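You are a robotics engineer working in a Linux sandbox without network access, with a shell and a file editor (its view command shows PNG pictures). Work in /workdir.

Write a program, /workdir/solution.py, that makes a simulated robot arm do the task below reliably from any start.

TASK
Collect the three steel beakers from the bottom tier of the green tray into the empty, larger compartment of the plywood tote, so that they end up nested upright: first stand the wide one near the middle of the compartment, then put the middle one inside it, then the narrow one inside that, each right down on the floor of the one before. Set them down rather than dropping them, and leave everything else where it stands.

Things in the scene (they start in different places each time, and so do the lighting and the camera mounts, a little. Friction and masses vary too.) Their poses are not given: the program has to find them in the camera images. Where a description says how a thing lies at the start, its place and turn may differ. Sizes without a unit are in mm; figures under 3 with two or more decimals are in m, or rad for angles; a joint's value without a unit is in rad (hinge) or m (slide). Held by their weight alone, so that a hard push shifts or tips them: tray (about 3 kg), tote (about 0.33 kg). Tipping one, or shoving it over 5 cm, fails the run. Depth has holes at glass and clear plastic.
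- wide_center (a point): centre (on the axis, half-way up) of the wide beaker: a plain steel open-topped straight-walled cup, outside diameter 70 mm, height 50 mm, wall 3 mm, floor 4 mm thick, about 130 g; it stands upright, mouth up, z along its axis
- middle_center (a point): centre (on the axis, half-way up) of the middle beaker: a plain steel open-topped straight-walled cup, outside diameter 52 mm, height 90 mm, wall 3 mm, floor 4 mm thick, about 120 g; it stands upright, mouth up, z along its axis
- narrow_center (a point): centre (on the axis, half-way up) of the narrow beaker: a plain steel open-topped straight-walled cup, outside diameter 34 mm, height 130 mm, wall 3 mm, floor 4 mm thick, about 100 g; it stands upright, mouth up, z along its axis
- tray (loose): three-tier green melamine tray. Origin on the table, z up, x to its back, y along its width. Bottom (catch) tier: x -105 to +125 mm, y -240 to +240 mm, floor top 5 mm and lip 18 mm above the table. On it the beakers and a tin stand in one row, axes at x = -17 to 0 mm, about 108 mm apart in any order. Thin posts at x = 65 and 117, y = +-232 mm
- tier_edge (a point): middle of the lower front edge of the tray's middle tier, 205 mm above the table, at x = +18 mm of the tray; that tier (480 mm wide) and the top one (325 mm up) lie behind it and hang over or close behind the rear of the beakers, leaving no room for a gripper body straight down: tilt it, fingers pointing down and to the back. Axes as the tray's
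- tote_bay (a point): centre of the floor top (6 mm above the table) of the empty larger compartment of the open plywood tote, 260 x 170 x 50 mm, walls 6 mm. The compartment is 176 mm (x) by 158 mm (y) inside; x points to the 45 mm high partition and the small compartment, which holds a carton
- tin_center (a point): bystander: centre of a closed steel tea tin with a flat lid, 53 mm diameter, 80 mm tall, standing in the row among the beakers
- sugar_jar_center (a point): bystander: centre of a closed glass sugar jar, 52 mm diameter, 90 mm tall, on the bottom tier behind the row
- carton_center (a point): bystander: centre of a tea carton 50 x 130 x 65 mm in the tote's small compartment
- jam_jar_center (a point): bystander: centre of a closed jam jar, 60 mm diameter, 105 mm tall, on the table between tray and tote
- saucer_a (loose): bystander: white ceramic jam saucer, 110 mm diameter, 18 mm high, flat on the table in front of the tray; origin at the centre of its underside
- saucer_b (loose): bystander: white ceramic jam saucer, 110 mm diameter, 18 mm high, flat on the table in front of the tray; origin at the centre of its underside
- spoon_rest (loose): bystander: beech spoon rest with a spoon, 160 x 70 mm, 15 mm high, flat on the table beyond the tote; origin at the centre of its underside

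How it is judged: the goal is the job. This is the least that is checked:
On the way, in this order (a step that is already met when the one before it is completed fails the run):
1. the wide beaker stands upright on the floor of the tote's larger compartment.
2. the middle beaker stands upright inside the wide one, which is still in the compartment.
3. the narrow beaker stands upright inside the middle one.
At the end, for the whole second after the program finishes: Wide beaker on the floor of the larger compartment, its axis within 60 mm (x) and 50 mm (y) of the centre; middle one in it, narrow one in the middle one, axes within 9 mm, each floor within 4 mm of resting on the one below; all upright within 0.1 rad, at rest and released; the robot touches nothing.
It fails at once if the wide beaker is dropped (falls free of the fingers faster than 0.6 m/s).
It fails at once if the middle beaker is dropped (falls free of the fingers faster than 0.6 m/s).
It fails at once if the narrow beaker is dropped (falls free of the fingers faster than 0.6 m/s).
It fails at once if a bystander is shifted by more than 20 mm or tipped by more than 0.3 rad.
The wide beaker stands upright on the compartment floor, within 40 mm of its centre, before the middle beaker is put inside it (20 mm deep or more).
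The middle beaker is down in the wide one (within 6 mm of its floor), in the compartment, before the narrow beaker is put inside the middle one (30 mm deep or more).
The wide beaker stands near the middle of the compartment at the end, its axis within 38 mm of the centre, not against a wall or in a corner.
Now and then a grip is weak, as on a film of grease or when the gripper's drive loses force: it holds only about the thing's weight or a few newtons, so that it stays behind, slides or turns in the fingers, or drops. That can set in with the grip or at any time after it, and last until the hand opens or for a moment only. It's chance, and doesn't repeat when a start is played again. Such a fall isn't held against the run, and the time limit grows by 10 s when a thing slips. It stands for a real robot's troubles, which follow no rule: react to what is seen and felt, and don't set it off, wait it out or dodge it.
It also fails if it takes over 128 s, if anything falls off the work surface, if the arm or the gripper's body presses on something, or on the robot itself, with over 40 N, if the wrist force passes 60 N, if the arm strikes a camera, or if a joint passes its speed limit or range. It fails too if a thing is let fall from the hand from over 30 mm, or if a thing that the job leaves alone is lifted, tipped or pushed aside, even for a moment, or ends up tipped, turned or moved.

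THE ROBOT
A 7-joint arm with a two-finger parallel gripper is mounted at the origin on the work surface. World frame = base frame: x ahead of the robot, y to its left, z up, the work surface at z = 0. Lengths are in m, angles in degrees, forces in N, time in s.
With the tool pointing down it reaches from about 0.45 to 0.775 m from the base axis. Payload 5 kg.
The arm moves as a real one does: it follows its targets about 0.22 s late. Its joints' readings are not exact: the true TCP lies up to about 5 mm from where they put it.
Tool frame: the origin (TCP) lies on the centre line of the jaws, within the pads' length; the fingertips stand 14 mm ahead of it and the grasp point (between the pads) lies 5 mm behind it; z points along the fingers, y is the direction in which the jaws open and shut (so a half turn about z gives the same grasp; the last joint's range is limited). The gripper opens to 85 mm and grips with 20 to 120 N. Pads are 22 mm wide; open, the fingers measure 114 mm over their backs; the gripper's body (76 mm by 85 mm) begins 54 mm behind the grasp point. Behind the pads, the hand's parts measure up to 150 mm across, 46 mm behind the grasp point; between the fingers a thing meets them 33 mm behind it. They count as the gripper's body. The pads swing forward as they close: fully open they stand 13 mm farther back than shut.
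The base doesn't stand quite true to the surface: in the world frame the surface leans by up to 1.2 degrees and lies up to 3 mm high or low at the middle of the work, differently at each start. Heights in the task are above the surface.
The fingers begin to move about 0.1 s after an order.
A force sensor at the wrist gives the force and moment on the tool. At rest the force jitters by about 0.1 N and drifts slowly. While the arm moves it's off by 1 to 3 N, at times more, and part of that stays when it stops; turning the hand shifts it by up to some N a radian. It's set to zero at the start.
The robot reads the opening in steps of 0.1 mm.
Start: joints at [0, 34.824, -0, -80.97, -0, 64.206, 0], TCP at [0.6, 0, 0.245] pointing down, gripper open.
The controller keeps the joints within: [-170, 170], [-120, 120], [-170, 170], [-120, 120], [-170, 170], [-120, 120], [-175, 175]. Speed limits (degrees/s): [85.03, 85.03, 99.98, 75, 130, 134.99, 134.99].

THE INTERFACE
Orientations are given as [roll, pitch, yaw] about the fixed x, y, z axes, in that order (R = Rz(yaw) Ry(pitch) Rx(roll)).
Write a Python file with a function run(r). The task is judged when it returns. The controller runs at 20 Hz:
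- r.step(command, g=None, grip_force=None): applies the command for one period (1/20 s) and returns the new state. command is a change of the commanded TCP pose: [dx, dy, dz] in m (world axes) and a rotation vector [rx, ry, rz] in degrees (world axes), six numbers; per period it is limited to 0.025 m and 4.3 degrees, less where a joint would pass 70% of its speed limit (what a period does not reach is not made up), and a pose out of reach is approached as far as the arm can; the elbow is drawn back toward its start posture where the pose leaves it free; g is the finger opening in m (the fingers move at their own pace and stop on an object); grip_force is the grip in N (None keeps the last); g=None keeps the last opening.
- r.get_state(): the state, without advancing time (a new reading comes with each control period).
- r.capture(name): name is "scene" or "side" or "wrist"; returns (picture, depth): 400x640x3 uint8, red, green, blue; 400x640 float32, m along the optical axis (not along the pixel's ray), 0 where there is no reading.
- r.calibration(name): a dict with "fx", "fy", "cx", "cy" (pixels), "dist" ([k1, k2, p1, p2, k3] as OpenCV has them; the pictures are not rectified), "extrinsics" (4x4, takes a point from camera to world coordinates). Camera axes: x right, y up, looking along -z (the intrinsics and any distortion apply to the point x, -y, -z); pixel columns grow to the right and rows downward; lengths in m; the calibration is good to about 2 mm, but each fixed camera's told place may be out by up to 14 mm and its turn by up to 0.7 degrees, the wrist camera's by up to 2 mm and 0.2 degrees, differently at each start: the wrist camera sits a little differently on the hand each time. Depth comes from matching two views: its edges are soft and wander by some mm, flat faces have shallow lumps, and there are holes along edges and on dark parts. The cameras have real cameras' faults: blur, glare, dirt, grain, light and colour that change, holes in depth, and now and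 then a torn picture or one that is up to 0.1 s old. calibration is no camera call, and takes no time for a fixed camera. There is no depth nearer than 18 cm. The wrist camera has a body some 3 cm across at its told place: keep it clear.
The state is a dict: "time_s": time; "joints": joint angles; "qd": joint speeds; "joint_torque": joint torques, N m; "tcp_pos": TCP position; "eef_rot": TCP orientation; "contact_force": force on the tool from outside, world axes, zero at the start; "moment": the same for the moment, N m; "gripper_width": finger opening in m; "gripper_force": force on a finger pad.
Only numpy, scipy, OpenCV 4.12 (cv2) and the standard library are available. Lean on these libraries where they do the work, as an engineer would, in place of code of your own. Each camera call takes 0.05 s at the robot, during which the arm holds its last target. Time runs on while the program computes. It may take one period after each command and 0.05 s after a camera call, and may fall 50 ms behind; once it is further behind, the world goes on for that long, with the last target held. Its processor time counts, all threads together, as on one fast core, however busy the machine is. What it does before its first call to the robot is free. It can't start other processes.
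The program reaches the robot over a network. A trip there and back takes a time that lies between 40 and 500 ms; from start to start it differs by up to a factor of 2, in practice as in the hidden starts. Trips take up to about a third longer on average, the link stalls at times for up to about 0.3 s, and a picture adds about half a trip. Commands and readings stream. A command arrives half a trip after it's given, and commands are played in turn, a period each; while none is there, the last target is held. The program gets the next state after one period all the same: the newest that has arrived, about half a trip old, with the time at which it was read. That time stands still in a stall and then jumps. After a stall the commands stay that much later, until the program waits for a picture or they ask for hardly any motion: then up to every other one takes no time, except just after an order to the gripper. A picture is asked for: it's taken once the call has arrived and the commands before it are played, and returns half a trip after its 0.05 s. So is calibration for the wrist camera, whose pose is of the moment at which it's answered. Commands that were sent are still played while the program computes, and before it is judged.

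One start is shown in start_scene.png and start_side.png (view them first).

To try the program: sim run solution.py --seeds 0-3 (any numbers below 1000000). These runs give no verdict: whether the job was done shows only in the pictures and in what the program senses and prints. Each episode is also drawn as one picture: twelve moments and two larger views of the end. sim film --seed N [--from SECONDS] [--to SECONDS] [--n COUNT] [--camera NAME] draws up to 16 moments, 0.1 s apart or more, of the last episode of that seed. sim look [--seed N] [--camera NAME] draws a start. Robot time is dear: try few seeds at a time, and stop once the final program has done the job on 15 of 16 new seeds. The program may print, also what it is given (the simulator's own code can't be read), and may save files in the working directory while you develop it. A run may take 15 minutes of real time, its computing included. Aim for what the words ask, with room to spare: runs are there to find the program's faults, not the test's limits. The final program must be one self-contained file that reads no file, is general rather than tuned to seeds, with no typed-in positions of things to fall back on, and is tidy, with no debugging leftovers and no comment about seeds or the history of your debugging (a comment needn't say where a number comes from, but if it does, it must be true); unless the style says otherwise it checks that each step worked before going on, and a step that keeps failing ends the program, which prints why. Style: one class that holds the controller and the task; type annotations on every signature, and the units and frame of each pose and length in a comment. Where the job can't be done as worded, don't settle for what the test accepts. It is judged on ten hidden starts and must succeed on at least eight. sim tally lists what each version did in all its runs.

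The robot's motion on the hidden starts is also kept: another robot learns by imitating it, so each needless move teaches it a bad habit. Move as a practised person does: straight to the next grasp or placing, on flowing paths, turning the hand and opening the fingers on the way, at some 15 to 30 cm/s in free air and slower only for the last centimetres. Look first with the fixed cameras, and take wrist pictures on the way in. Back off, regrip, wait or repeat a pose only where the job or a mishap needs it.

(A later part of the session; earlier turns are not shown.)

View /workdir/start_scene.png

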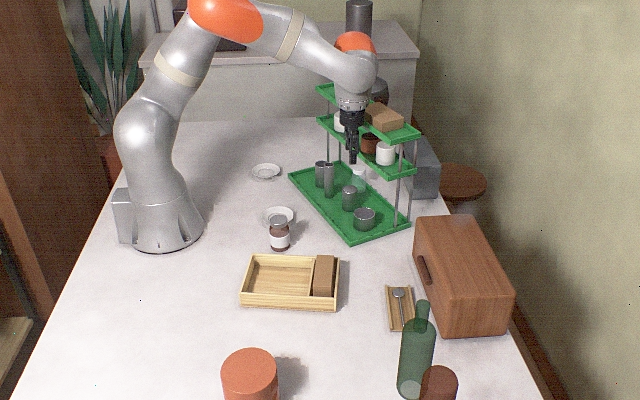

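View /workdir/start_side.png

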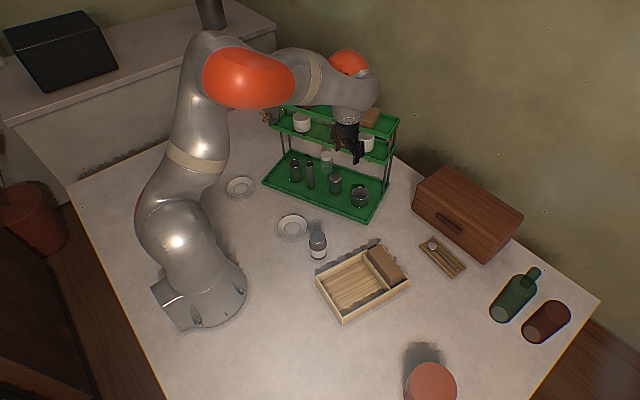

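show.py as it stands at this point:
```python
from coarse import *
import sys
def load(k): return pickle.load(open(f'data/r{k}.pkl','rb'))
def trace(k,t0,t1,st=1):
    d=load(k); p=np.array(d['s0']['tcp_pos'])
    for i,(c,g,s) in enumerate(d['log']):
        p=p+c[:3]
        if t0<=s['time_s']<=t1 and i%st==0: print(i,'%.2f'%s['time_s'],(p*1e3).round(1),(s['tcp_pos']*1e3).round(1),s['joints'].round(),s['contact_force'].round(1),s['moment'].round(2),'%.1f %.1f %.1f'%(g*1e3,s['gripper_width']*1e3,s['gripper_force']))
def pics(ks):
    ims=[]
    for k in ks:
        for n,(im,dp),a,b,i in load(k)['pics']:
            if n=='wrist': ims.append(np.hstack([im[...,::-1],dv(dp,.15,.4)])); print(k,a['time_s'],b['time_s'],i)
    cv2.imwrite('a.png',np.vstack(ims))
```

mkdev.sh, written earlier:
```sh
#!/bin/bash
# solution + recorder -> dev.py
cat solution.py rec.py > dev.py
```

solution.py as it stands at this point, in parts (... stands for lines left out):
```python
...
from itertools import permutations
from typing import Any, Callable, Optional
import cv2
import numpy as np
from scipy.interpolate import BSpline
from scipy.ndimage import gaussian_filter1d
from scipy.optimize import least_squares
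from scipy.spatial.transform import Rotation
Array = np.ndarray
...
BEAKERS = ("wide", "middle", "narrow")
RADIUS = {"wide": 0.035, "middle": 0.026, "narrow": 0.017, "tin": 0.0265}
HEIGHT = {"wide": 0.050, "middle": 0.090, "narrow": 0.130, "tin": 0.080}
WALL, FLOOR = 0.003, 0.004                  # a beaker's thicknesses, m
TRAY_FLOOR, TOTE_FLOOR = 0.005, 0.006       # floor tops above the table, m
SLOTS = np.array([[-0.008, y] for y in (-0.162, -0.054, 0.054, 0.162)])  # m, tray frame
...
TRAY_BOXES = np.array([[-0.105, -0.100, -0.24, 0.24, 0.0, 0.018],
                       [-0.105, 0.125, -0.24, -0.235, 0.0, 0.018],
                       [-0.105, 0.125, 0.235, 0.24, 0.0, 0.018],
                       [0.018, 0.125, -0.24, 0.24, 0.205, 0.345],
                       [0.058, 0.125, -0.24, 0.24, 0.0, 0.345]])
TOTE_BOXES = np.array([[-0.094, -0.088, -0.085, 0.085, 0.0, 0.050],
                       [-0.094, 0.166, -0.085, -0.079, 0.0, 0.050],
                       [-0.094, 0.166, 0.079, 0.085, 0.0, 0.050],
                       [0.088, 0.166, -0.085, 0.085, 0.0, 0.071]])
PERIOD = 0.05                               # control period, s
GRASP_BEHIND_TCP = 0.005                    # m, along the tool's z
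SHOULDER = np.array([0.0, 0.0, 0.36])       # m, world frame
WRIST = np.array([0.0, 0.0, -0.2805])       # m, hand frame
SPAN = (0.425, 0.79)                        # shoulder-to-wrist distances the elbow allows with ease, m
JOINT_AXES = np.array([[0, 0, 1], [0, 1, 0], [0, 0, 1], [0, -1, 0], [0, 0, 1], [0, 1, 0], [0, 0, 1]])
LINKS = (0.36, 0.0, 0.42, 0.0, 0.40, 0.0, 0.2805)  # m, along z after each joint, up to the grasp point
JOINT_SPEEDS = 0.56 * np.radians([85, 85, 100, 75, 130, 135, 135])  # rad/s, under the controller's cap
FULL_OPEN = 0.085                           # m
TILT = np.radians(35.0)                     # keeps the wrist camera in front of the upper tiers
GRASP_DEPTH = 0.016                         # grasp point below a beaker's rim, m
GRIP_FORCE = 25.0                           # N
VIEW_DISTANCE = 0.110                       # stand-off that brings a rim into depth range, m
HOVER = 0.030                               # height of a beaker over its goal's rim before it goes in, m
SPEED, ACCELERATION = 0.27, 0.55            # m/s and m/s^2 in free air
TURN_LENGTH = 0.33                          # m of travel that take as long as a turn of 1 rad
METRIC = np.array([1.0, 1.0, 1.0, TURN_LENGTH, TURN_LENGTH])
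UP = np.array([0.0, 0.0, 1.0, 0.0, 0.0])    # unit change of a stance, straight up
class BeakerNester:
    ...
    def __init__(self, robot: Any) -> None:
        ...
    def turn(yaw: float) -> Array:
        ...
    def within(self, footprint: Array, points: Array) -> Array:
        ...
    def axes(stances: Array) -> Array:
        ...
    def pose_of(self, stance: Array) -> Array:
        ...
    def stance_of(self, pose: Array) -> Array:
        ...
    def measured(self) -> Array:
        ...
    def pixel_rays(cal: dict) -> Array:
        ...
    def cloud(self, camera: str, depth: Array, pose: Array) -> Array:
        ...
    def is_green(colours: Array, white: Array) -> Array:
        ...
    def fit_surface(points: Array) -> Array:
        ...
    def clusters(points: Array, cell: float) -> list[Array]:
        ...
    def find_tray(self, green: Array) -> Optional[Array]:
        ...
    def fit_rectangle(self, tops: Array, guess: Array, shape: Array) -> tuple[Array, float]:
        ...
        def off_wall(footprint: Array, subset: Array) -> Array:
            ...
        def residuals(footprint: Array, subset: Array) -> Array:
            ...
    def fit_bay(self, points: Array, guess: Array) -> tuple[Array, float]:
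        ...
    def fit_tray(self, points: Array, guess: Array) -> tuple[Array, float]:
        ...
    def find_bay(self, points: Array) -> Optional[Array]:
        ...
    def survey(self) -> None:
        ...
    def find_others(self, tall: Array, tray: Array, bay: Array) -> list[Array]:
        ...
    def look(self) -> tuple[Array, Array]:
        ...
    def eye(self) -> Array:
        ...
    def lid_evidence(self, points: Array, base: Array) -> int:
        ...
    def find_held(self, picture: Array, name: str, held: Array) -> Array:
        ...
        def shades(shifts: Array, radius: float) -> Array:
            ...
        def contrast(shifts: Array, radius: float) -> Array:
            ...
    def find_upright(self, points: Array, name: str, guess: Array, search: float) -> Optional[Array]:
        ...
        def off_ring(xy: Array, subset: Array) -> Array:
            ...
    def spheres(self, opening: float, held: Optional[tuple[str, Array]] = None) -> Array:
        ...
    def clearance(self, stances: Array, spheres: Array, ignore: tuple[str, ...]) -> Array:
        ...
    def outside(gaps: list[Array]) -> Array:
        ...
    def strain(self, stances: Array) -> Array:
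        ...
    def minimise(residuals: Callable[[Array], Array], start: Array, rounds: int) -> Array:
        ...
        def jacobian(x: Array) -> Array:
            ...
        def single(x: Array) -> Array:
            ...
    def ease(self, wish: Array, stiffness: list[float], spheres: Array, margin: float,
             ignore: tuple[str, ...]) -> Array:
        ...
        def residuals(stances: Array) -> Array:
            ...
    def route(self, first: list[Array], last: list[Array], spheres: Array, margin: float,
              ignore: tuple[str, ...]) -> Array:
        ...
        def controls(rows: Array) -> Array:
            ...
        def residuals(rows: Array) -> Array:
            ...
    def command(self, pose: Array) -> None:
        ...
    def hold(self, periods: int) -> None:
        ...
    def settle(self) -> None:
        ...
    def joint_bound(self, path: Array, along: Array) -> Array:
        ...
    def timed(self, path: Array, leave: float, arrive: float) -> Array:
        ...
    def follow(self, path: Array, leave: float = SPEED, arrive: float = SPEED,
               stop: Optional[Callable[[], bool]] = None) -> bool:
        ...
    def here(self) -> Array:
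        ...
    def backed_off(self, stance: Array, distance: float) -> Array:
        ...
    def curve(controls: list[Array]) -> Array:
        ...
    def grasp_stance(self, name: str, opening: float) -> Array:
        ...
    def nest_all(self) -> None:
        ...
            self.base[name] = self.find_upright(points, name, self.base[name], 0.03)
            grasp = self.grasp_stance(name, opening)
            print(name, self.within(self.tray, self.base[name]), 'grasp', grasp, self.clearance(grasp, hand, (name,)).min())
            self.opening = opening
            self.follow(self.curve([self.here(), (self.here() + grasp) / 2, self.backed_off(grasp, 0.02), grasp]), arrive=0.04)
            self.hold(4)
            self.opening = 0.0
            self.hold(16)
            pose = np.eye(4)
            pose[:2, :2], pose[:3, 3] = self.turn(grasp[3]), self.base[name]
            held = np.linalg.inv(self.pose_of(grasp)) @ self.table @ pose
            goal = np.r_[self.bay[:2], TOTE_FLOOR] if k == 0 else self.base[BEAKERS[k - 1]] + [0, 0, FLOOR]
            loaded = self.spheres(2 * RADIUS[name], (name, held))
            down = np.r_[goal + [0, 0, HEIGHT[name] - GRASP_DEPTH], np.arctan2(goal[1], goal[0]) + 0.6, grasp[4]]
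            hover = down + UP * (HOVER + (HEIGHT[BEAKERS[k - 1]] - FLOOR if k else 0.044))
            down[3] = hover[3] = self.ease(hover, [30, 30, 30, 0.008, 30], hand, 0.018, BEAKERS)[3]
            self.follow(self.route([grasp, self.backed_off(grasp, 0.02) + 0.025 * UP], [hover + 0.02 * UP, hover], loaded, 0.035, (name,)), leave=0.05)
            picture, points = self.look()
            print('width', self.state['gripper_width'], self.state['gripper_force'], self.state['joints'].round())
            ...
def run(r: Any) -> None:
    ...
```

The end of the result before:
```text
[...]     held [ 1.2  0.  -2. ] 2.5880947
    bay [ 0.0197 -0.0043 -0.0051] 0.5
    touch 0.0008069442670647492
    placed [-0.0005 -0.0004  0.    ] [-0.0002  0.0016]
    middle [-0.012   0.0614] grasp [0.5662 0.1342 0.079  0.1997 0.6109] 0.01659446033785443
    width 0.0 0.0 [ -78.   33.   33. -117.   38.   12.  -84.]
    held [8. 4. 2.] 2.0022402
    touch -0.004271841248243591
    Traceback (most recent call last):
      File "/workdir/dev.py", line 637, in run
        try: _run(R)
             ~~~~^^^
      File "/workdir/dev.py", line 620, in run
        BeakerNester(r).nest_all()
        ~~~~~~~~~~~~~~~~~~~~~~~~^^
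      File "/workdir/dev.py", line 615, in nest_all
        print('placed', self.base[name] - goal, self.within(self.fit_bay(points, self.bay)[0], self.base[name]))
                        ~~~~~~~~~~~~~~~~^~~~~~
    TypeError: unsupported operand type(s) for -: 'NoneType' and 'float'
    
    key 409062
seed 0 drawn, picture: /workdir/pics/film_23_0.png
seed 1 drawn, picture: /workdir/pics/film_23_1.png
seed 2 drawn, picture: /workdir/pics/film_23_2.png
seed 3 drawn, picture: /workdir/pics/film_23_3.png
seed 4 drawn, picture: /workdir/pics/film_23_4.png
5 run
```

```bash
cd /workdir; cat >> show.py <<'E'
def sheet(ks,crop=(130,330,200,420)):
    rows=[]
    for k in ks:
        A=[];B=[]
        for n,(im,dp),a,b,i in load(k)['pics']:
            if n=='wrist': A.append(im[crop[0]:crop[1],crop[2]:crop[3],::-1]);B.append(dv(dp,.17,.36)[crop[0]:crop[1],crop[2]:crop[3]])
        A=(A+[A[0]*0]*9)[:9];B=(B+[B[0]*0]*9)[:9]
        rows+=[np.hstack(A),np.hstack(B)]
    cv2.imwrite('a.png',np.vstack(rows))
E
python3 -c "
from show import *
sheet([404447,394663,379725,409062]); trace(381888,11.4,13);print();trace(381888,5.6,7.2,3);print(); trace(409062,20,26,3)" | cut -c1-175
```

View /workdir/a.png

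View /workdir/pics/film_23_4.png

```text
184 11.40 [ 470.5 -318.3   44.1] [ 468.1 -317.9   83.1] [ -79.   49.   40. -115.  -14.    2.  -41.] [ 0.3 -0.3 -1.8] [-0.02  0.83  0.01] 0.0 68.1 37.6
185 11.47 [ 470.5 -318.2   42.5] [ 469.2 -318.2   74.7] [ -78.   50.   39. -114.  -14.    1.  -41.] [ 0.3  0.  -3.1] [-0.01  0.85  0.01] 0.0 68.1 37.6
186 11.53 [ 470.5 -318.2   41.1] [ 469.6 -318.2   69.5] [ -78.   51.   39. -114.  -14.    1.  -41.] [-0.1 -0.  -2.3] [-0.    0.84  0.01] 0.0 68.1 37.6
187 11.56 [ 470.5 -318.2   40.1] [ 469.8 -318.3   66.3] [ -77.   51.   39. -114.  -14.    1.  -41.] [-0.3 -0.  -1.8] [-0.02  0.86  0.02] 0.0 68.1 37.6
188 11.62 [ 470.5 -318.2   39.4] [ 470.1 -318.3   60.4] [ -77.   52.   38. -114.  -15.    0.  -42.] [-0.3 -0.2 -1.6] [-0.01  0.86  0.01] 0.0 68.1 37.6
189 11.67 [ 470.5 -318.2   38.9] [ 470.2 -318.3   57.3] [ -77.   52.   38. -114.  -15.   -0.  -42.] [-0.1 -0.3 -1.7] [-0.02  0.85  0.01] 0.0 68.1 37.6
190 11.72 [ 470.5 -318.2   38.7] [ 470.3 -318.3   53.4] [ -77.   53.   38. -114.  -15.   -1.  -42.] [ 0.2 -0.2 -1.5] [-0.01  0.85  0.01] 0.0 68.1 37.6
191 11.77 [ 470.5 -318.2   38.7] [ 470.3 -318.3   50.9] [ -77.   53.   37. -114.  -15.   -1.  -42.] [-0.2 -0.2 -1.9] [-0.02  0.86  0.02] 0.0 68.1 37.6
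192 11.82 [ 470.5 -318.2   38.6] [ 470.4 -318.3   48.3] [ -76.   53.   37. -114.  -15.   -1.  -42.] [-0.2 -0.1 -2. ] [-0.01  0.85  0.01] 0.0 68.1 37.6
193 11.88 [ 470.5 -318.2   38.4] [ 470.4 -318.2   45.7] [ -76.   54.   37. -114.  -15.   -1.  -43.] [-0.2 -0.2 -2.1] [-0.01  0.85  0.01] 0.0 68.1 37.6
194 11.93 [ 470.5 -318.2   38.3] [ 470.4 -318.2   43.9] [ -76.   54.   37. -114.  -14.   -2.  -43.] [ 0.3 -0.1 -1.7] [-0.01  0.85  0.01] 0.0 68.1 37.6
195 11.97 [ 470.5 -318.2   38.2] [ 470.4 -318.2   42.4] [ -76.   54.   37. -113.  -14.   -2.  -43.] [ 0.2 -0.2 -2. ] [-0.01  0.85  0.01] 0.0 68.1 37.6
196 12.03 [ 470.5 -318.2   38.1] [ 470.5 -318.2   41.4] [ -76.   54.   37. -113.  -14.   -2.  -43.] [-4.4  0.7 14.3] [ 0.19 -0.8   0.16] 0.0 68.1 39.4
197 12.06 [ 470.5 -318.2   41.4] [ 470.8 -318.4   41.1] [ -76.   54.   37. -113.  -14.   -2.  -43.] [-6.4  2.1 25.9] [ 0.39 -1.93  0.28] 85.0 68.1 40.7
198 12.12 [ 470.5 -318.2   41.4] [ 471.2 -318.6   40.6] [ -76.   54.   37. -113.  -14.   -2.  -43.] [-10.1   3.2  42.9] [ 0.81 -3.22  0.44] 85.0 68.1 42.9

78 5.63 [607.2 223.4  41.5] [606.4 223.1  43. ] [  24.   48.   -4. -107.   -8.  -11.   12.] [-0.7  0.4 -0.2] [-0.19  0.62  0.03] 0.0 84.9 0.0
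81 5.81 [607.2 223.4  41.5] [607.  223.4  41.8] [  24.   49.   -4. -107.   -7.  -11.   12.] [-0.3  0.4 -0.1] [-0.21  0.62  0.02] 0.0 81.6 0.0
84 5.97 [607.2 223.4  41.5] [607.4 223.5  41.8] [  24.   49.   -4. -107.   -7.  -11.   12.] [-2.1 -0.7  7.1] [-0.19  0.12 -0.01] 0.0 68.5 28.4
87 6.11 [607.2 223.4  41.5] [607.4 223.5  41.8] [  24.   49.   -4. -107.   -7.  -11.   11.] [-2.1 -0.7  7.7] [-0.17  0.03 -0.  ] 0.0 68.5 28.5
90 6.27 [607.1 223.4  41.9] [607.5 223.5  41.8] [  24.   49.   -4. -107.   -7.  -11.   11.] [-2.2 -0.8  7.8] [-0.18  0.02 -0.01] 0.0 68.5 28.5
93 6.42 [605.9 222.7  47.8] [607.5 223.5  41.8] [  23.   49.   -4. -107.   -6.  -11.   10.] [-2.3 -0.7  7.9] [-0.18  0.01 -0.02] 0.0 68.5 28.5
96 6.57 [602.6 219.4  62.4] [607.5 223.5  41.8] [  23.   49.   -4. -107.   -6.  -11.   10.] [-1.2 -0.5  6.1] [-0.18  0.01 -0.02] 0.0 68.5 28.3
99 6.71 [597.  209.7  86.3] [606.8 223.3  42.5] [  23.   49.   -3. -107.   -6.  -11.   10.] [-0.2  0.3 -2.2] [-0.27  0.83  0.02] 0.0 68.5 28.6
102 6.85 [589.3 190.4 117.1] [605.6 222.5  47.8] [  23.   48.   -3. -107.   -6.  -11.   10.] [ 0.2  0.4 -2.2] [-0.27  0.82  0.03] 0.0 68.2 31.1
105 7.02 [582.  164.1 146.4] [602.3 218.5  63. ] [  23.   45.   -3. -108.   -6.   -9.    9.] [-0.4  0.6 -2.5] [-0.26  0.83  0.04] 0.0 68.1 37.6
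108 7.16 [577.  136.9 168. ] [597.5 209.6  84.4] [  21.   42.   -2. -110.   -7.   -8.    9.] [ 0.1  1.9 -1.1] [-0.22  0.82  0.04] 0.0 68.1 37.6

336 20.12 [555.5 109.8 163.4] [567.3 134.1  87.4] [  17.   38.   -4. -118.   -1.  -11.    5.] [ 0.3  0.4 -1.8] [-0.11  0.69  0.01] 0.0 50.5 7.5
339 20.23 [548.9  83.  189.5] [565.3 132.8 100.2] [  17.   36.   -4. -118.   -1.   -8.    5.] [ 0.5  1.1 -1.9] [-0.09  0.73  0.02] 0.0 50.3 9.8
342 20.39 [541.2  50.7 209.2] [561.8 126.8 125.8] [  16.   32.   -3. -118.   -2.   -3.    5.] [ 0.9  0.7 -0.8] [-0.07  0.59  0.03] 0.0 35.8 0.0
345 20.55 [533.7  16.5 223.5] [557.3 111.6 156.1] [  13.   28.   -2. -117.   -2.    5.    4.] [ 0.6  0.4 -0. ] [-0.06  0.53  0.03] 0.0 10.5 0.0
348 20.70 [526.5 -19.6 233.6] [551.2  87.1 182.4] [   8.   24.    1. -117.   -2.   11.    1.] [0.3 0.2 0.1] [-0.05  0.5   0.01] 0.0 0.0 0.0
351 20.85 [520.1 -58.1 239.7] [543.9  56.5 203.4] [   1.   21.    4. -117.   -0.   16.   -4.] [-0.2 -0.9  0.5] [-0.08  0.48 -0.  ] 0.0 0.0 0.0
354 21.02 [514.  -97.7 241.5] [535.7  20.5 220.2] [  -6.   18.    8. -117.    3.   19.  -10.] [-0.1  0.1  0.3] [-0.05  0.46  0.01] 0.0 0.0 0.0
357 21.16 [ 507.3 -136.8  239.5] [529.  -12.9 230.3] [ -13.   16.   10. -117.    6.   21.  -17.] [-0.1  0.2  0.5] [-0.05  0.46  0.01] 0.0 0.0 0.0
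360 21.31 [ 499.1 -175.   234.1] [522.4 -50.5 237.2] [ -20.   15.   12. -118.   10.   22.  -24.] [0.8 0.8 0.4] [-0.05  0.47  0.  ] 0.0 0.0 0.0
363 21.46 [ 488.8 -211.9  226. ] [516.1 -89.2 239.9] [ -26.   15.   13. -118.   14.   23.  -32.] [0.9 0.3 0.1] [-0.04  0.48  0.  ] 0.0 0.0 0.0
366 21.61 [ 476.1 -246.9  215.6] [ 509.4 -128.   238.9] [ -33.   16.   15. -118.   18.   23.  -40.] [-0.2 -0.6 -0.1] [-0.04  0.49 -0.01] 0.0 0.0 0.0
369 21.76 [ 462.2 -279.6  203.3] [ 501.5 -166.2  234.4] [ -40.   17.   17. -117.   22.   23.  -48.] [-0.3 -0.1 -0.1] [-0.05  0.51 -0.  ] 0.0 0.0 0.0
372 21.92 [ 448.1 -309.2  189.1] [ 490.9 -205.2  226.5] [ -47.   19.   19. -118.   27.   22.  -56.] [-0.4 -0.   0.4] [-0.03  0.53 -0.  ] 0.0 0.0 0.0
375 22.05 [ 437.5 -329.8  175.1] [ 480.2 -236.6  217.7] [ -53.   21.   21. -118.   30.   21.  -63.] [0.5 1.2 0.3] [-0.02  0.55 -0.  ] 0.0 0.0 0.0
378 22.18 [ 432.5 -339.   163.7] [ 469.1 -264.6  208. ] [ -59.   23.   23. -118.   33.   19.  -69.] [ 0.7  0.3 -0.3] [-0.01  0.58 -0.01] 0.0 0.0 0.0
381 22.35 [ 432.  -339.9  159.4] [ 453.  -299.9  192.3] [ -67.   26.   27. -118.   36.   17.  -76.] [ 0.8 -0.5 -1.1] [-0.01  0.62 -0.02] 0.0 0.0 0.0
384 22.51 [ 431.9 -340.   159.2] [ 441.2 -323.2  178. ] [ -73.   29.   30. -117.   38.   15.  -81.] [-0.2 -0.5 -0.7] [-0.01  0.65 -0.03] 0.0 0.0 0.0
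387 22.65 [ 431.9 -340.   159.2] [ 435.1 -334.3  167.5] [ -76.   32.   32. -117.   38.   14.  -83.] [-0.4 -0.3 -1. ] [ 0.02  0.68 -0.03] 0.0 0.0 0.0
390 23.24 [ 432.  -339.7  157.9] [ 432.  -339.9  159.3] [ -78.   33.   34. -117.   38.   12.  -84.] [ 0.2  0.  -0. ] [ 0.04  0.62 -0.  ] 0.0 0.0 0.0
393 23.40 [ 432.1 -339.3  147.6] [ 431.9 -340.   159.3] [ -78.   33.   34. -117.   38.   12.  -84.] [ 0.   0.  -0.1] [ 0.05  0.64 -0.01] 0.0 0.0 0.0
396 23.53 [ 431.9 -339.3  127.3] [ 432.  -339.9  159.2] [ -78.   33.   34. -117.   38.   12.  -84.] [-0.1  0.2  0.1] [ 0.05  0.63 -0.  ] 0.0 0.0 0.0
399 23.71 [ 431.8 -339.4  110.1] [ 432.  -339.7  156.2] [ -78.   34.   34. -118.   37.   12.  -84.] [-0.2 -0.2  0.5] [0.05 0.62 0.  ] 0.0 0.0 0.0
402 23.85 [ 431.7 -339.5   99. ] [ 432.1 -339.6  146.1] [ -79.   36.   35. -118.   37.   10.  -85.] [0.5 0.2 0.8] [0.06 0.61 0.  ] 0.0 0.0 0.0
405 23.99 [ 431.6 -339.6   92. ] [ 431.9 -339.6  129.9] [ -79.   38.   36. -118.   36.    7.  -86.] [ 0.1  0.2 -0.6] [0.06 0.64 0.  ] 0.0 0.0 0.0
408 24.13 [ 431.6 -339.6   87.8] [ 431.7 -339.6  114.4] [ -80.   41.   37. -118.   35.    5.  -86.] [ 0.3  0.3 -0.6] [ 0.05  0.64 -0.  ] 0.0 0.0 0.0
411 24.29 [ 431.6 -339.6   86.3] [ 431.6 -339.6  101.8] [ -81.   43.   38. -118.   33.    3.  -86.] [ 0.1  0.  -0.6] [0.06 0.64 0.  ] 0.0 0.0 0.0
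414 24.45 [ 431.6 -339.6   86. ] [ 431.5 -339.6   93.6] [ -81.   45.   38. -118.   32.    2.  -85.] [ 0.1  0.2 -0.8] [ 0.05  0.64 -0.  ] 0.0 0.0 0.0
417 24.59 [ 431.6 -339.6   85.6] [ 431.5 -339.6   89.2] [ -81.   46.   38. -118.   31.    1.  -84.] [-0.   0.4 -0.6] [ 0.05  0.64 -0.  ] 0.0 0.0 0.0
420 24.75 [ 431.5 -339.6   85.2] [ 431.5 -339.6   87. ] [ -82.   46.   38. -118.   29.    1.  -84.] [ 0.3  0.3 -0.4] [0.06 0.64 0.  ] 0.0 0.0 0.0
423 24.90 [ 431.5 -339.6   84.8] [ 431.5 -339.6   86.2] [ -82.   46.   38. -118.   28.    1.  -83.] [ 0.   0.4 -0.4] [ 0.06  0.63 -0.01] 0.0 0.0 0.0
426 25.02 [ 431.5 -339.6   84.5] [ 431.5 -339.6   85.8] [ -82.   46.   38. -118.   27.    1.  -82.] [-0.1 -0.1 -0.2] [ 0.05  0.63 -0.  ] 0.0 0.0 0.0
429 25.20 [ 431.5 -339.6   84.1] [ 431.5 -339.6   85.3] [ -82.   46.   38. -118.   26.    1.  -80.] [ 0.1  0.2 -0.4] [0.06 0.64 0.  ] 0.0 0.0 0.0
432 25.36 [ 431.5 -339.7   83.7] [ 431.5 -339.6   84.9] [ -82.   46.   38. -118.   25.    1.  -80.] [-0.1  0.2 -0.3] [0.05 0.64 0.  ] 0.0 0.0 0.0
435 25.51 [ 431.5 -339.7   83.3] [ 431.5 -339.6   84.5] [ -82.   47.   38. -118.   24.    1.  -79.] [-0.1  0.  -0.4] [ 0.05  0.63 -0.  ] 0.0 0.0 0.0
438 25.63 [ 431.5 -339.7   83. ] [ 431.5 -339.7   84.2] [ -82.   47.   38. -118.   24.    1.  -78.] [ 0.1  0.2 -0.3] [ 0.06  0.63 -0.  ] 0.0 0.0 0.0
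441 25.80 [ 431.5 -339.7   82.6] [ 431.5 -339.7   83.8] [ -82.   47.   38. -118.   22.    1.  -77.] [ 0.1  0.3 -0.2] [ 0.05  0.62 -0.  ] 0.0 0.0 0.0
444 25.95 [ 431.5 -339.7   82.2] [ 431.5 -339.7   83.4] [ -82.   47.   38. -118.   21.    1.  -76.] [0.1 0.2 0. ] [ 0.06  0.63 -0.  ] 0.0 0.0 0.0
```

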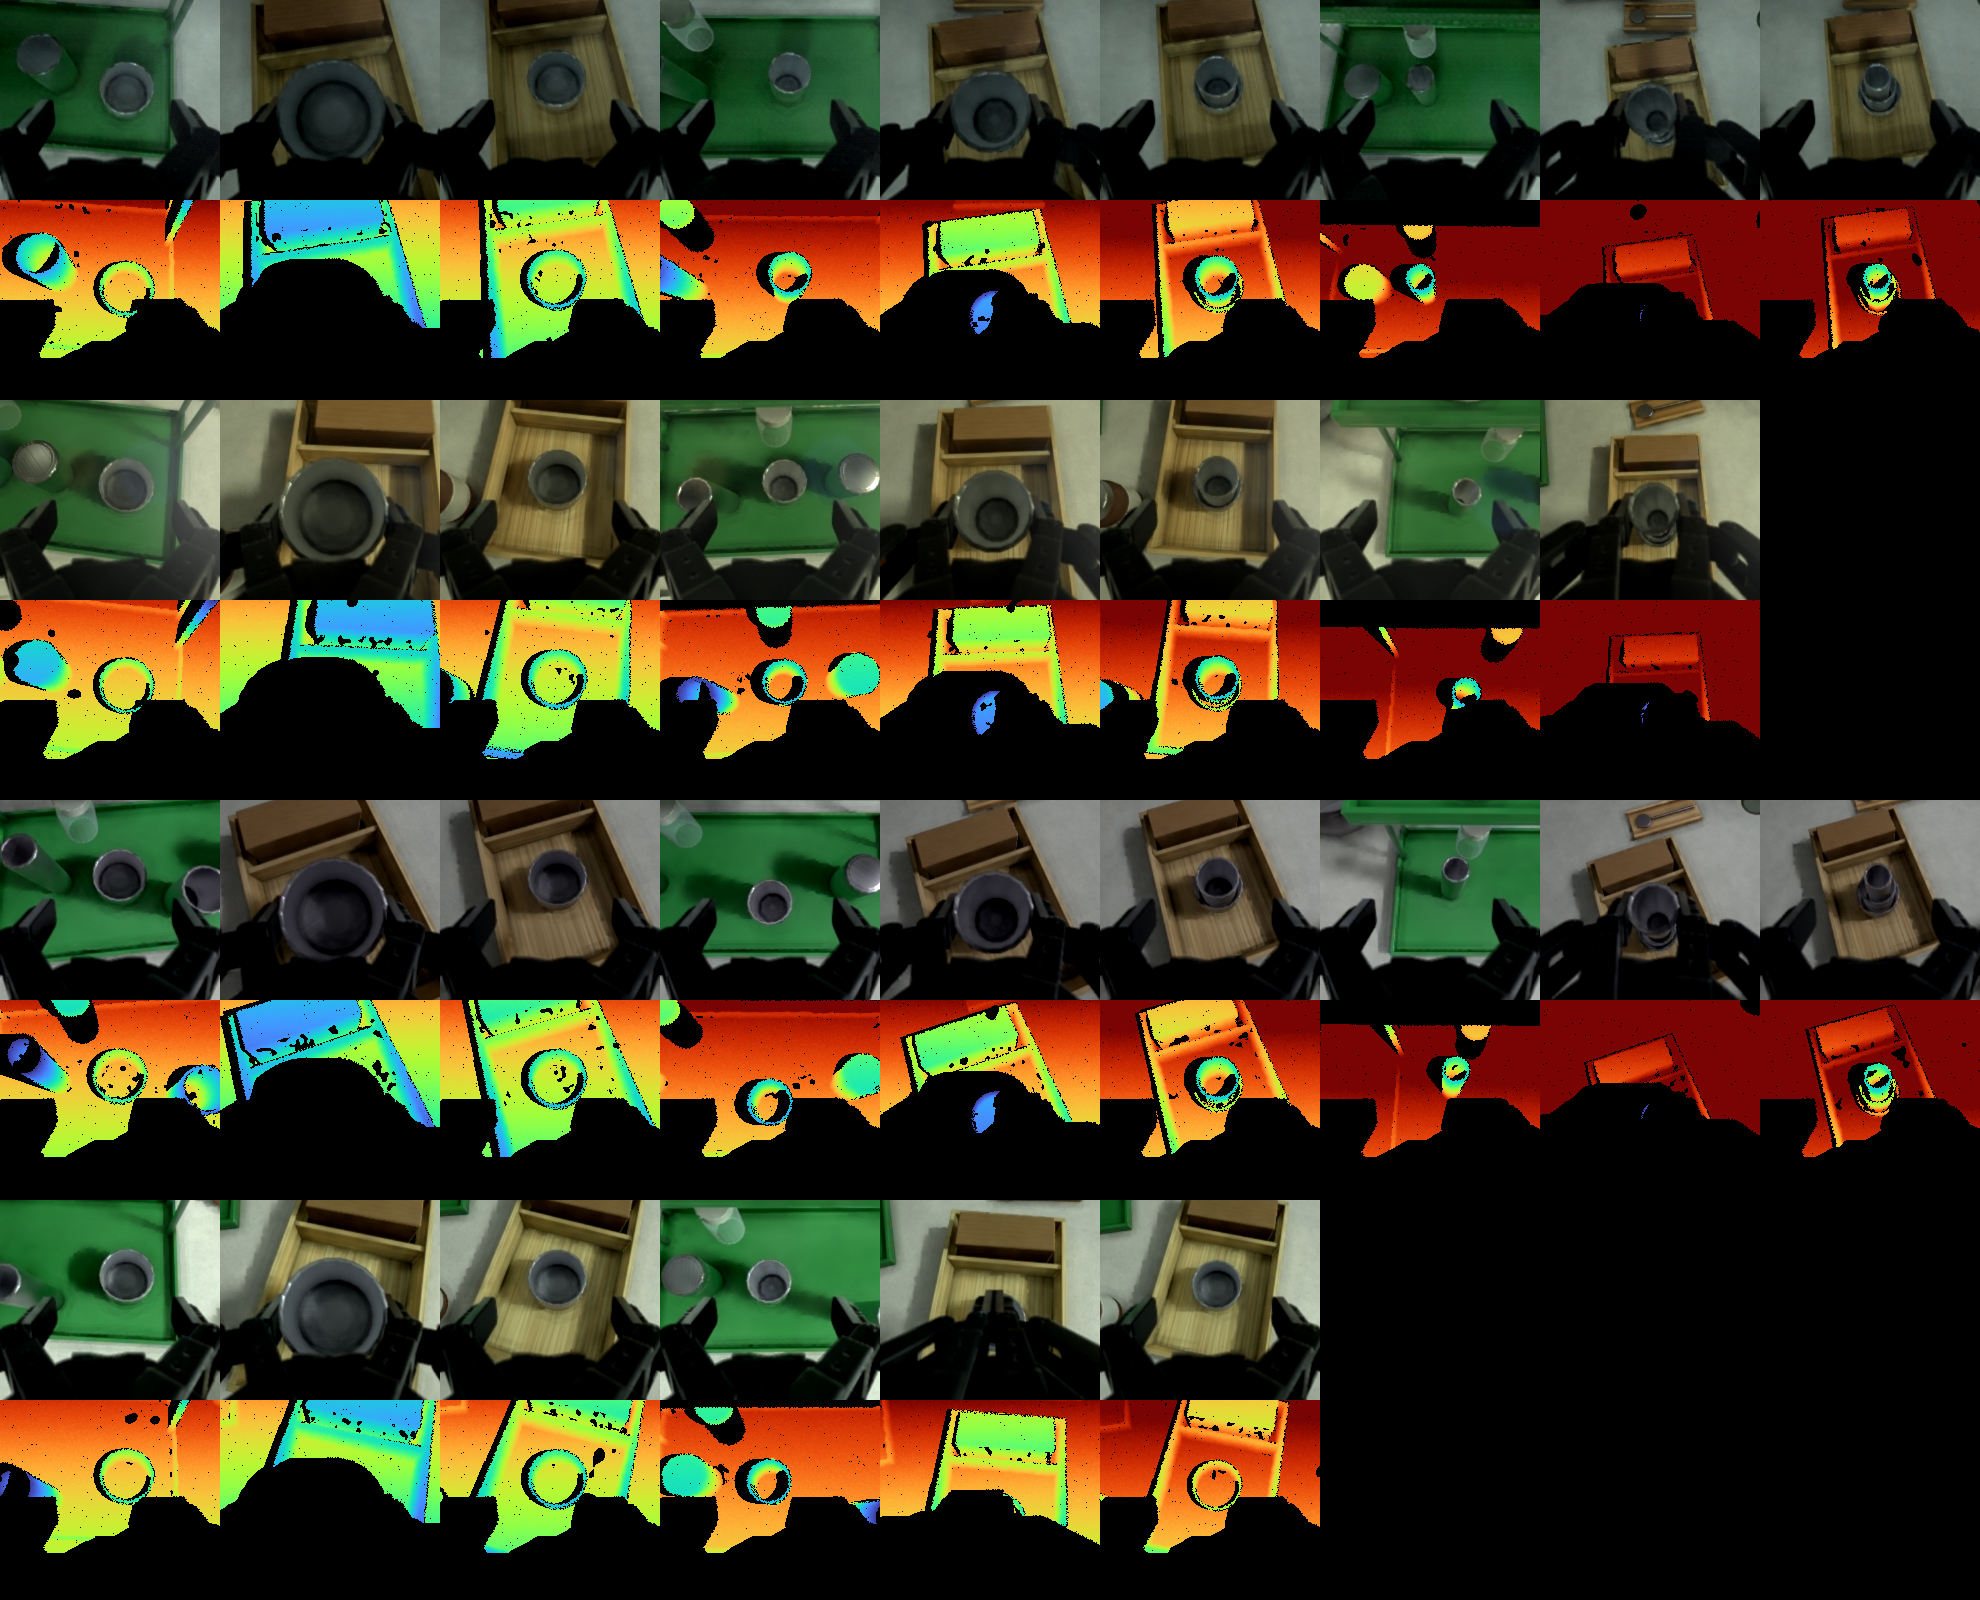

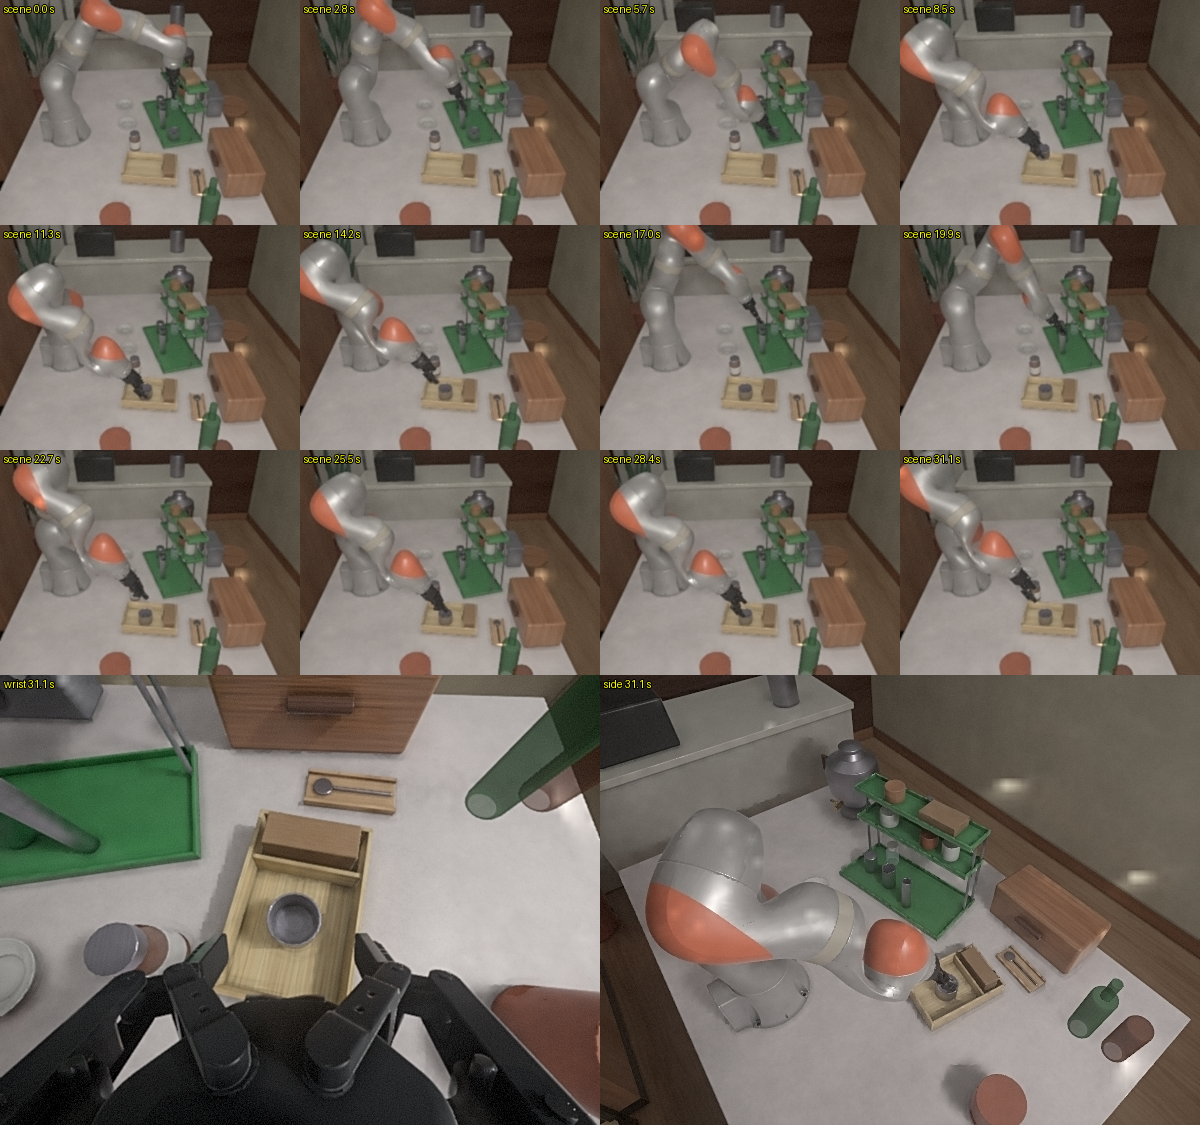

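```bash
cd /workdir; cat >> show.py <<'E'
def grips(k):
    last=None;out=[]
    for c,g,s in load(k)['log']:
        v=(s['gripper_width']*1e3,s['gripper_force'])
        if v[1]>0 and (last is None or abs(v[1]-last[1])>.5 or abs(v[0]-last[0])>.15): out.append('%.1fs z%.0f w%.1f f%.1f F%.0f'%(s['time_s'],s['tcp_pos'][2]*1e3,*v,s['contact_force'][2]));last=v
        if v[1]==0 and out: print(k,' | '.join(out[:16]));out=[];last=None
    if out: print(k,' | '.join(out[:16]))
E
python3 -c "
from show import *
for k in [404447,394663,379725,409062]: grips(k)"
./mkdev.sh; python3 - <<'E'
s=open('dev.py').read()
s=s.replace('''            self.hold(16)
''','''            self.hold(16)
            w=self.state['gripper_width']
            for dw in (8,4,3,2,1.5,1,.5,0,-.5,-1,-2):
                self.opening=w-dw/1e3; self.hold(10); print(name,dw,self.state['gripper_width'],self.state['gripper_force'],self.state['contact_force'])
            return
''').replace("data/r{k}","data/x{k}")
open('t1.py','w').write(s)
E
sim run t1.py --seeds 2
```

```text
404447 6.9s z33 w70.1 f26.0 F13 | 6.9s z33 w69.9 f26.8 F8 | 7.6s z33 w69.9 f28.5 F-0 | 13.0s z38 w69.9 f29.1 F4 | 13.2s z38 w69.9 f29.9 F14 | 13.3s z37 w69.9 f30.4 F21 | 13.4s z37 w69.9 f31.2 F31 | 13.6s z37 w70.4 f12.4 F9
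404447 21.1s z73 w52.0 f25.7 F5 | 21.7s z73 w52.0 f26.3 F-1 | 27.2s z82 w52.0 f27.0 F8 | 27.4s z82 w52.0 f27.7 F19 | 27.5s z81 w52.0 f28.3 F28
404447 35.4s z114 w32.7 f29.5 F4 | 42.4s z125 w32.7 f30.0 F17
394663 5.9s z36 w69.7 f25.3 F16 | 6.0s z36 w69.7 f26.5 F10 | 6.2s z36 w68.1 f37.0 F2 | 6.3s z36 w68.2 f33.2 F1 | 6.4s z36 w68.2 f29.3 F1 | 11.6s z31 w68.2 f29.8 F3
394663 20.1s z78 w50.2 f29.0 F11 | 20.1s z78 w50.2 f28.4 F5 | 20.7s z78 w50.2 f27.9 F-1 | 26.7s z76 w50.2 f28.5 F6 | 26.8s z76 w50.2 f29.4 F15 | 26.9s z76 w50.2 f30.1 F22 | 27.0s z76 w50.2 f30.7 F28 | 27.1s z76 w50.2 f31.6 F37
394663 36.0s z118 w33.5 f29.0 F5 | 36.0s z118 w33.5 f27.7 F3 | 36.1s z118 w32.7 f10.4 F0 | 36.2s z118 w32.2 f21.6 F1 | 36.2s z118 w32.4 f6.8 F0 | 36.2s z118 w32.5 f6.3 F0 | 36.3s z118 w32.5 f5.4 F0 | 36.8s z123 w32.1 f33.2 F-1 | 42.5s z122 w32.1 f35.8 F23 | 42.6s z122 w32.1 f37.2 F35 | 42.6s z122 w32.1 f38.3 F45 | 42.7s z122 w32.1 f38.9 F51
379725 5.6s z60 w85.1 f3.4 F10
379725 6.3s z38 w69.3 f26.5 F8 | 6.8s z38 w69.3 f27.1 F9 | 7.0s z38 w69.2 f28.0 F1 | 7.4s z59 w69.2 f28.5 F-3 | 13.5s z34 w69.2 f29.3 F8 | 13.6s z33 w69.2 f29.8 F15 | 13.7s z33 w69.2 f30.6 F26 | 13.8s z33 w69.2 f31.1 F33 | 13.9s z33 w70.7 f0.1 F-1
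379725 21.7s z78 w52.0 f25.3 F8 | 22.3s z78 w52.0 f26.3 F-2 | 28.3s z77 w52.0 f26.9 F7 | 28.5s z77 w52.0 f27.6 F16
379725 37.9s z119 w34.2 f0.0 F-0 | 37.9s z119 w32.1 f28.2 F2 | 37.9s z119 w32.1 f30.6 F1 | 45.4s z121 w32.1 f31.2 F7 | 45.5s z121 w32.1 f31.9 F14 | 45.6s z121 w32.1 f32.5 F21
409062 6.0s z37 w69.3 f0.8 F1 | 6.0s z37 w68.5 f26.9 F7 | 6.7s z37 w68.5 f27.6 F2 | 6.7s z37 w68.5 f28.4 F-2 | 11.3s z41 w68.5 f29.2 F6 | 11.4s z41 w68.5 f29.9 F14 | 11.5s z41 w68.5 f30.8 F23 | 11.6s z41 w68.5 f31.6 F31
409062 19.1s z76 w54.3 f1.7 F2 | 19.2s z76 w51.3 f25.9 F3 | 19.4s z76 w50.2 f28.3 F2 | 19.5s z76 w50.5 f12.2 F0 | 19.5s z76 w50.5 f10.7 F1 | 19.6s z76 w50.5 f10.2 F0 | 19.9s z78 w50.5 f9.6 F-2 | 20.0s z82 w50.5 f8.8 F-2 | 20.1s z87 w50.5 f7.5 F-2 | 20.2s z92 w50.5 f6.5 F-1 | 20.2s z98 w50.3 f9.4 F-2 | 20.3s z107 w50.0 f10.0 F-2
seed 2: ran (13.37 s, 0.42 s of it while the program computed)
  peaks (forces smoothed over 0.04 s; joint_speed as a share of its limit): {'wrist_N': 11.48, 'joint_speed': 0.55}
  printed:
    tray [-0.0052 -0.0149 -0.0008] 0.7
    {'middle': 617, 'tin': -109}
    wide [-0.0118 -0.1588] grasp [ 0.6021 -0.0424  0.039   0.2512  0.612 ] 0.017884354023933614
    wide 8 0.069696 26.54579577036202 [-2.6273 -0.2455 11.3499]
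    wide 4 0.069696 26.5259665902704 [-2.7235  0.026  11.2219]
    wide 3 0.069696 26.510908138006926 [-2.7047  0.1731 11.195 ]
    wide 2 0.069696 26.513834847137332 [-2.4132  0.241  11.1349]
    wide 1.5 0.069696 26.513552628457546 [-2.6887  0.0744 10.9576]
    wide 1 0.069696 26.513462383300066 [-2.5714  0.2552 10.9974]
    wide 0.5 0.069696 26.513538351282477 [-2.4858  0.2033 10.9013]
    wide 0 0.069575 0.0 [-0.0738 -0.2324  0.1068]
    wide -0.5 0.069696 0.0 [ 0.0191 -0.1482 -0.0395]
    wide -1 0.070664 0.0 [ 0.032  -0.3126  0.0724]
    wide -2 0.071511 0.0 [-0.0559 -0.3959  0.1932]
    key 394663
seed 2 drawn, picture: /workdir/pics/film_24_2.png
1 run
```

```bash
cd /workdir; cat > heldt.py <<'E'
from show import *
import solution as S, sys
class F:
    def __init__(s,d): s.d=d
    def get_state(s): return s.d['s0']
    def calibration(s,n): return s.d['cal'][n]
def draw(b,im,name,pose,sc=4):
    cal=b.cameras['wrist'];T=np.linalg.inv(b.mount)@pose
    c=im[170:310,245:385,::-1].astype(float);c=cv2.resize(np.clip(c/np.percentile(c,98)*230,0,255).astype(np.uint8),None,fx=sc,fy=sc,interpolation=cv2.INTER_CUBIC)
    a=np.linspace(0,6.28,24)
    for r,z in ((S.RADIUS[name],S.HEIGHT[name]),(S.RADIUS[name]-.003,S.HEIGHT[name]),(S.RADIUS[name]-.003,.004)):
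        p=np.c_[r*np.cos(a),r*np.sin(a),0*a+z]@T[:3,:3].T+T[:3,3];u=(p[:,:2]/p[:,2:]*[-cal['fx'],cal['fy']]+[cal['cx'],cal['cy']]-[245,170]+.5)*sc-.5
        for q in u: cv2.circle(c,tuple(np.rint(q).astype(int)),1,(0,0,255),-1)
    return c
def cases(ks):
  for k in ks:
    d=load(k);b=S.BeakerNester(F(d))
    for n,(im,dp),a,s,i in d['pics']:
        if n=='wrist' and s['gripper_force']>1:
            name=min(S.BEAKERS,key=lambda n:abs(2*S.RADIUS[n]-s['gripper_width']));b.state=s
            g=next(t for _,_,t in d['log'][i-1::-1] if t['gripper_force']==0); b.state=s
            b.table=b.fit_surface(b.cloud('wrist',dp,b.measured()@b.mount))
            st=b.stance_of(b.measured());pose=np.eye(4);pose[:2,:2]=b.turn(st[3]);pose[:3,3]=st[:3]-[0,0,S.HEIGHT[name]-S.GRASP_DEPTH]
            yield k,b,im,name,np.linalg.inv(b.pose_of(st))@b.table@pose
if __name__=='__main__':
    ims=[draw(b,im,name,h,3) for k,b,im,name,h in cases([404447,394663,379725,409062,381888])]
    ims+=[ims[0]*0]*3
    cv2.imwrite('a.png',np.vstack([np.hstack(ims[i:i+4]) for i in range(0,12,4)]))
E
python3 heldt.py
```

View /workdir/a.png

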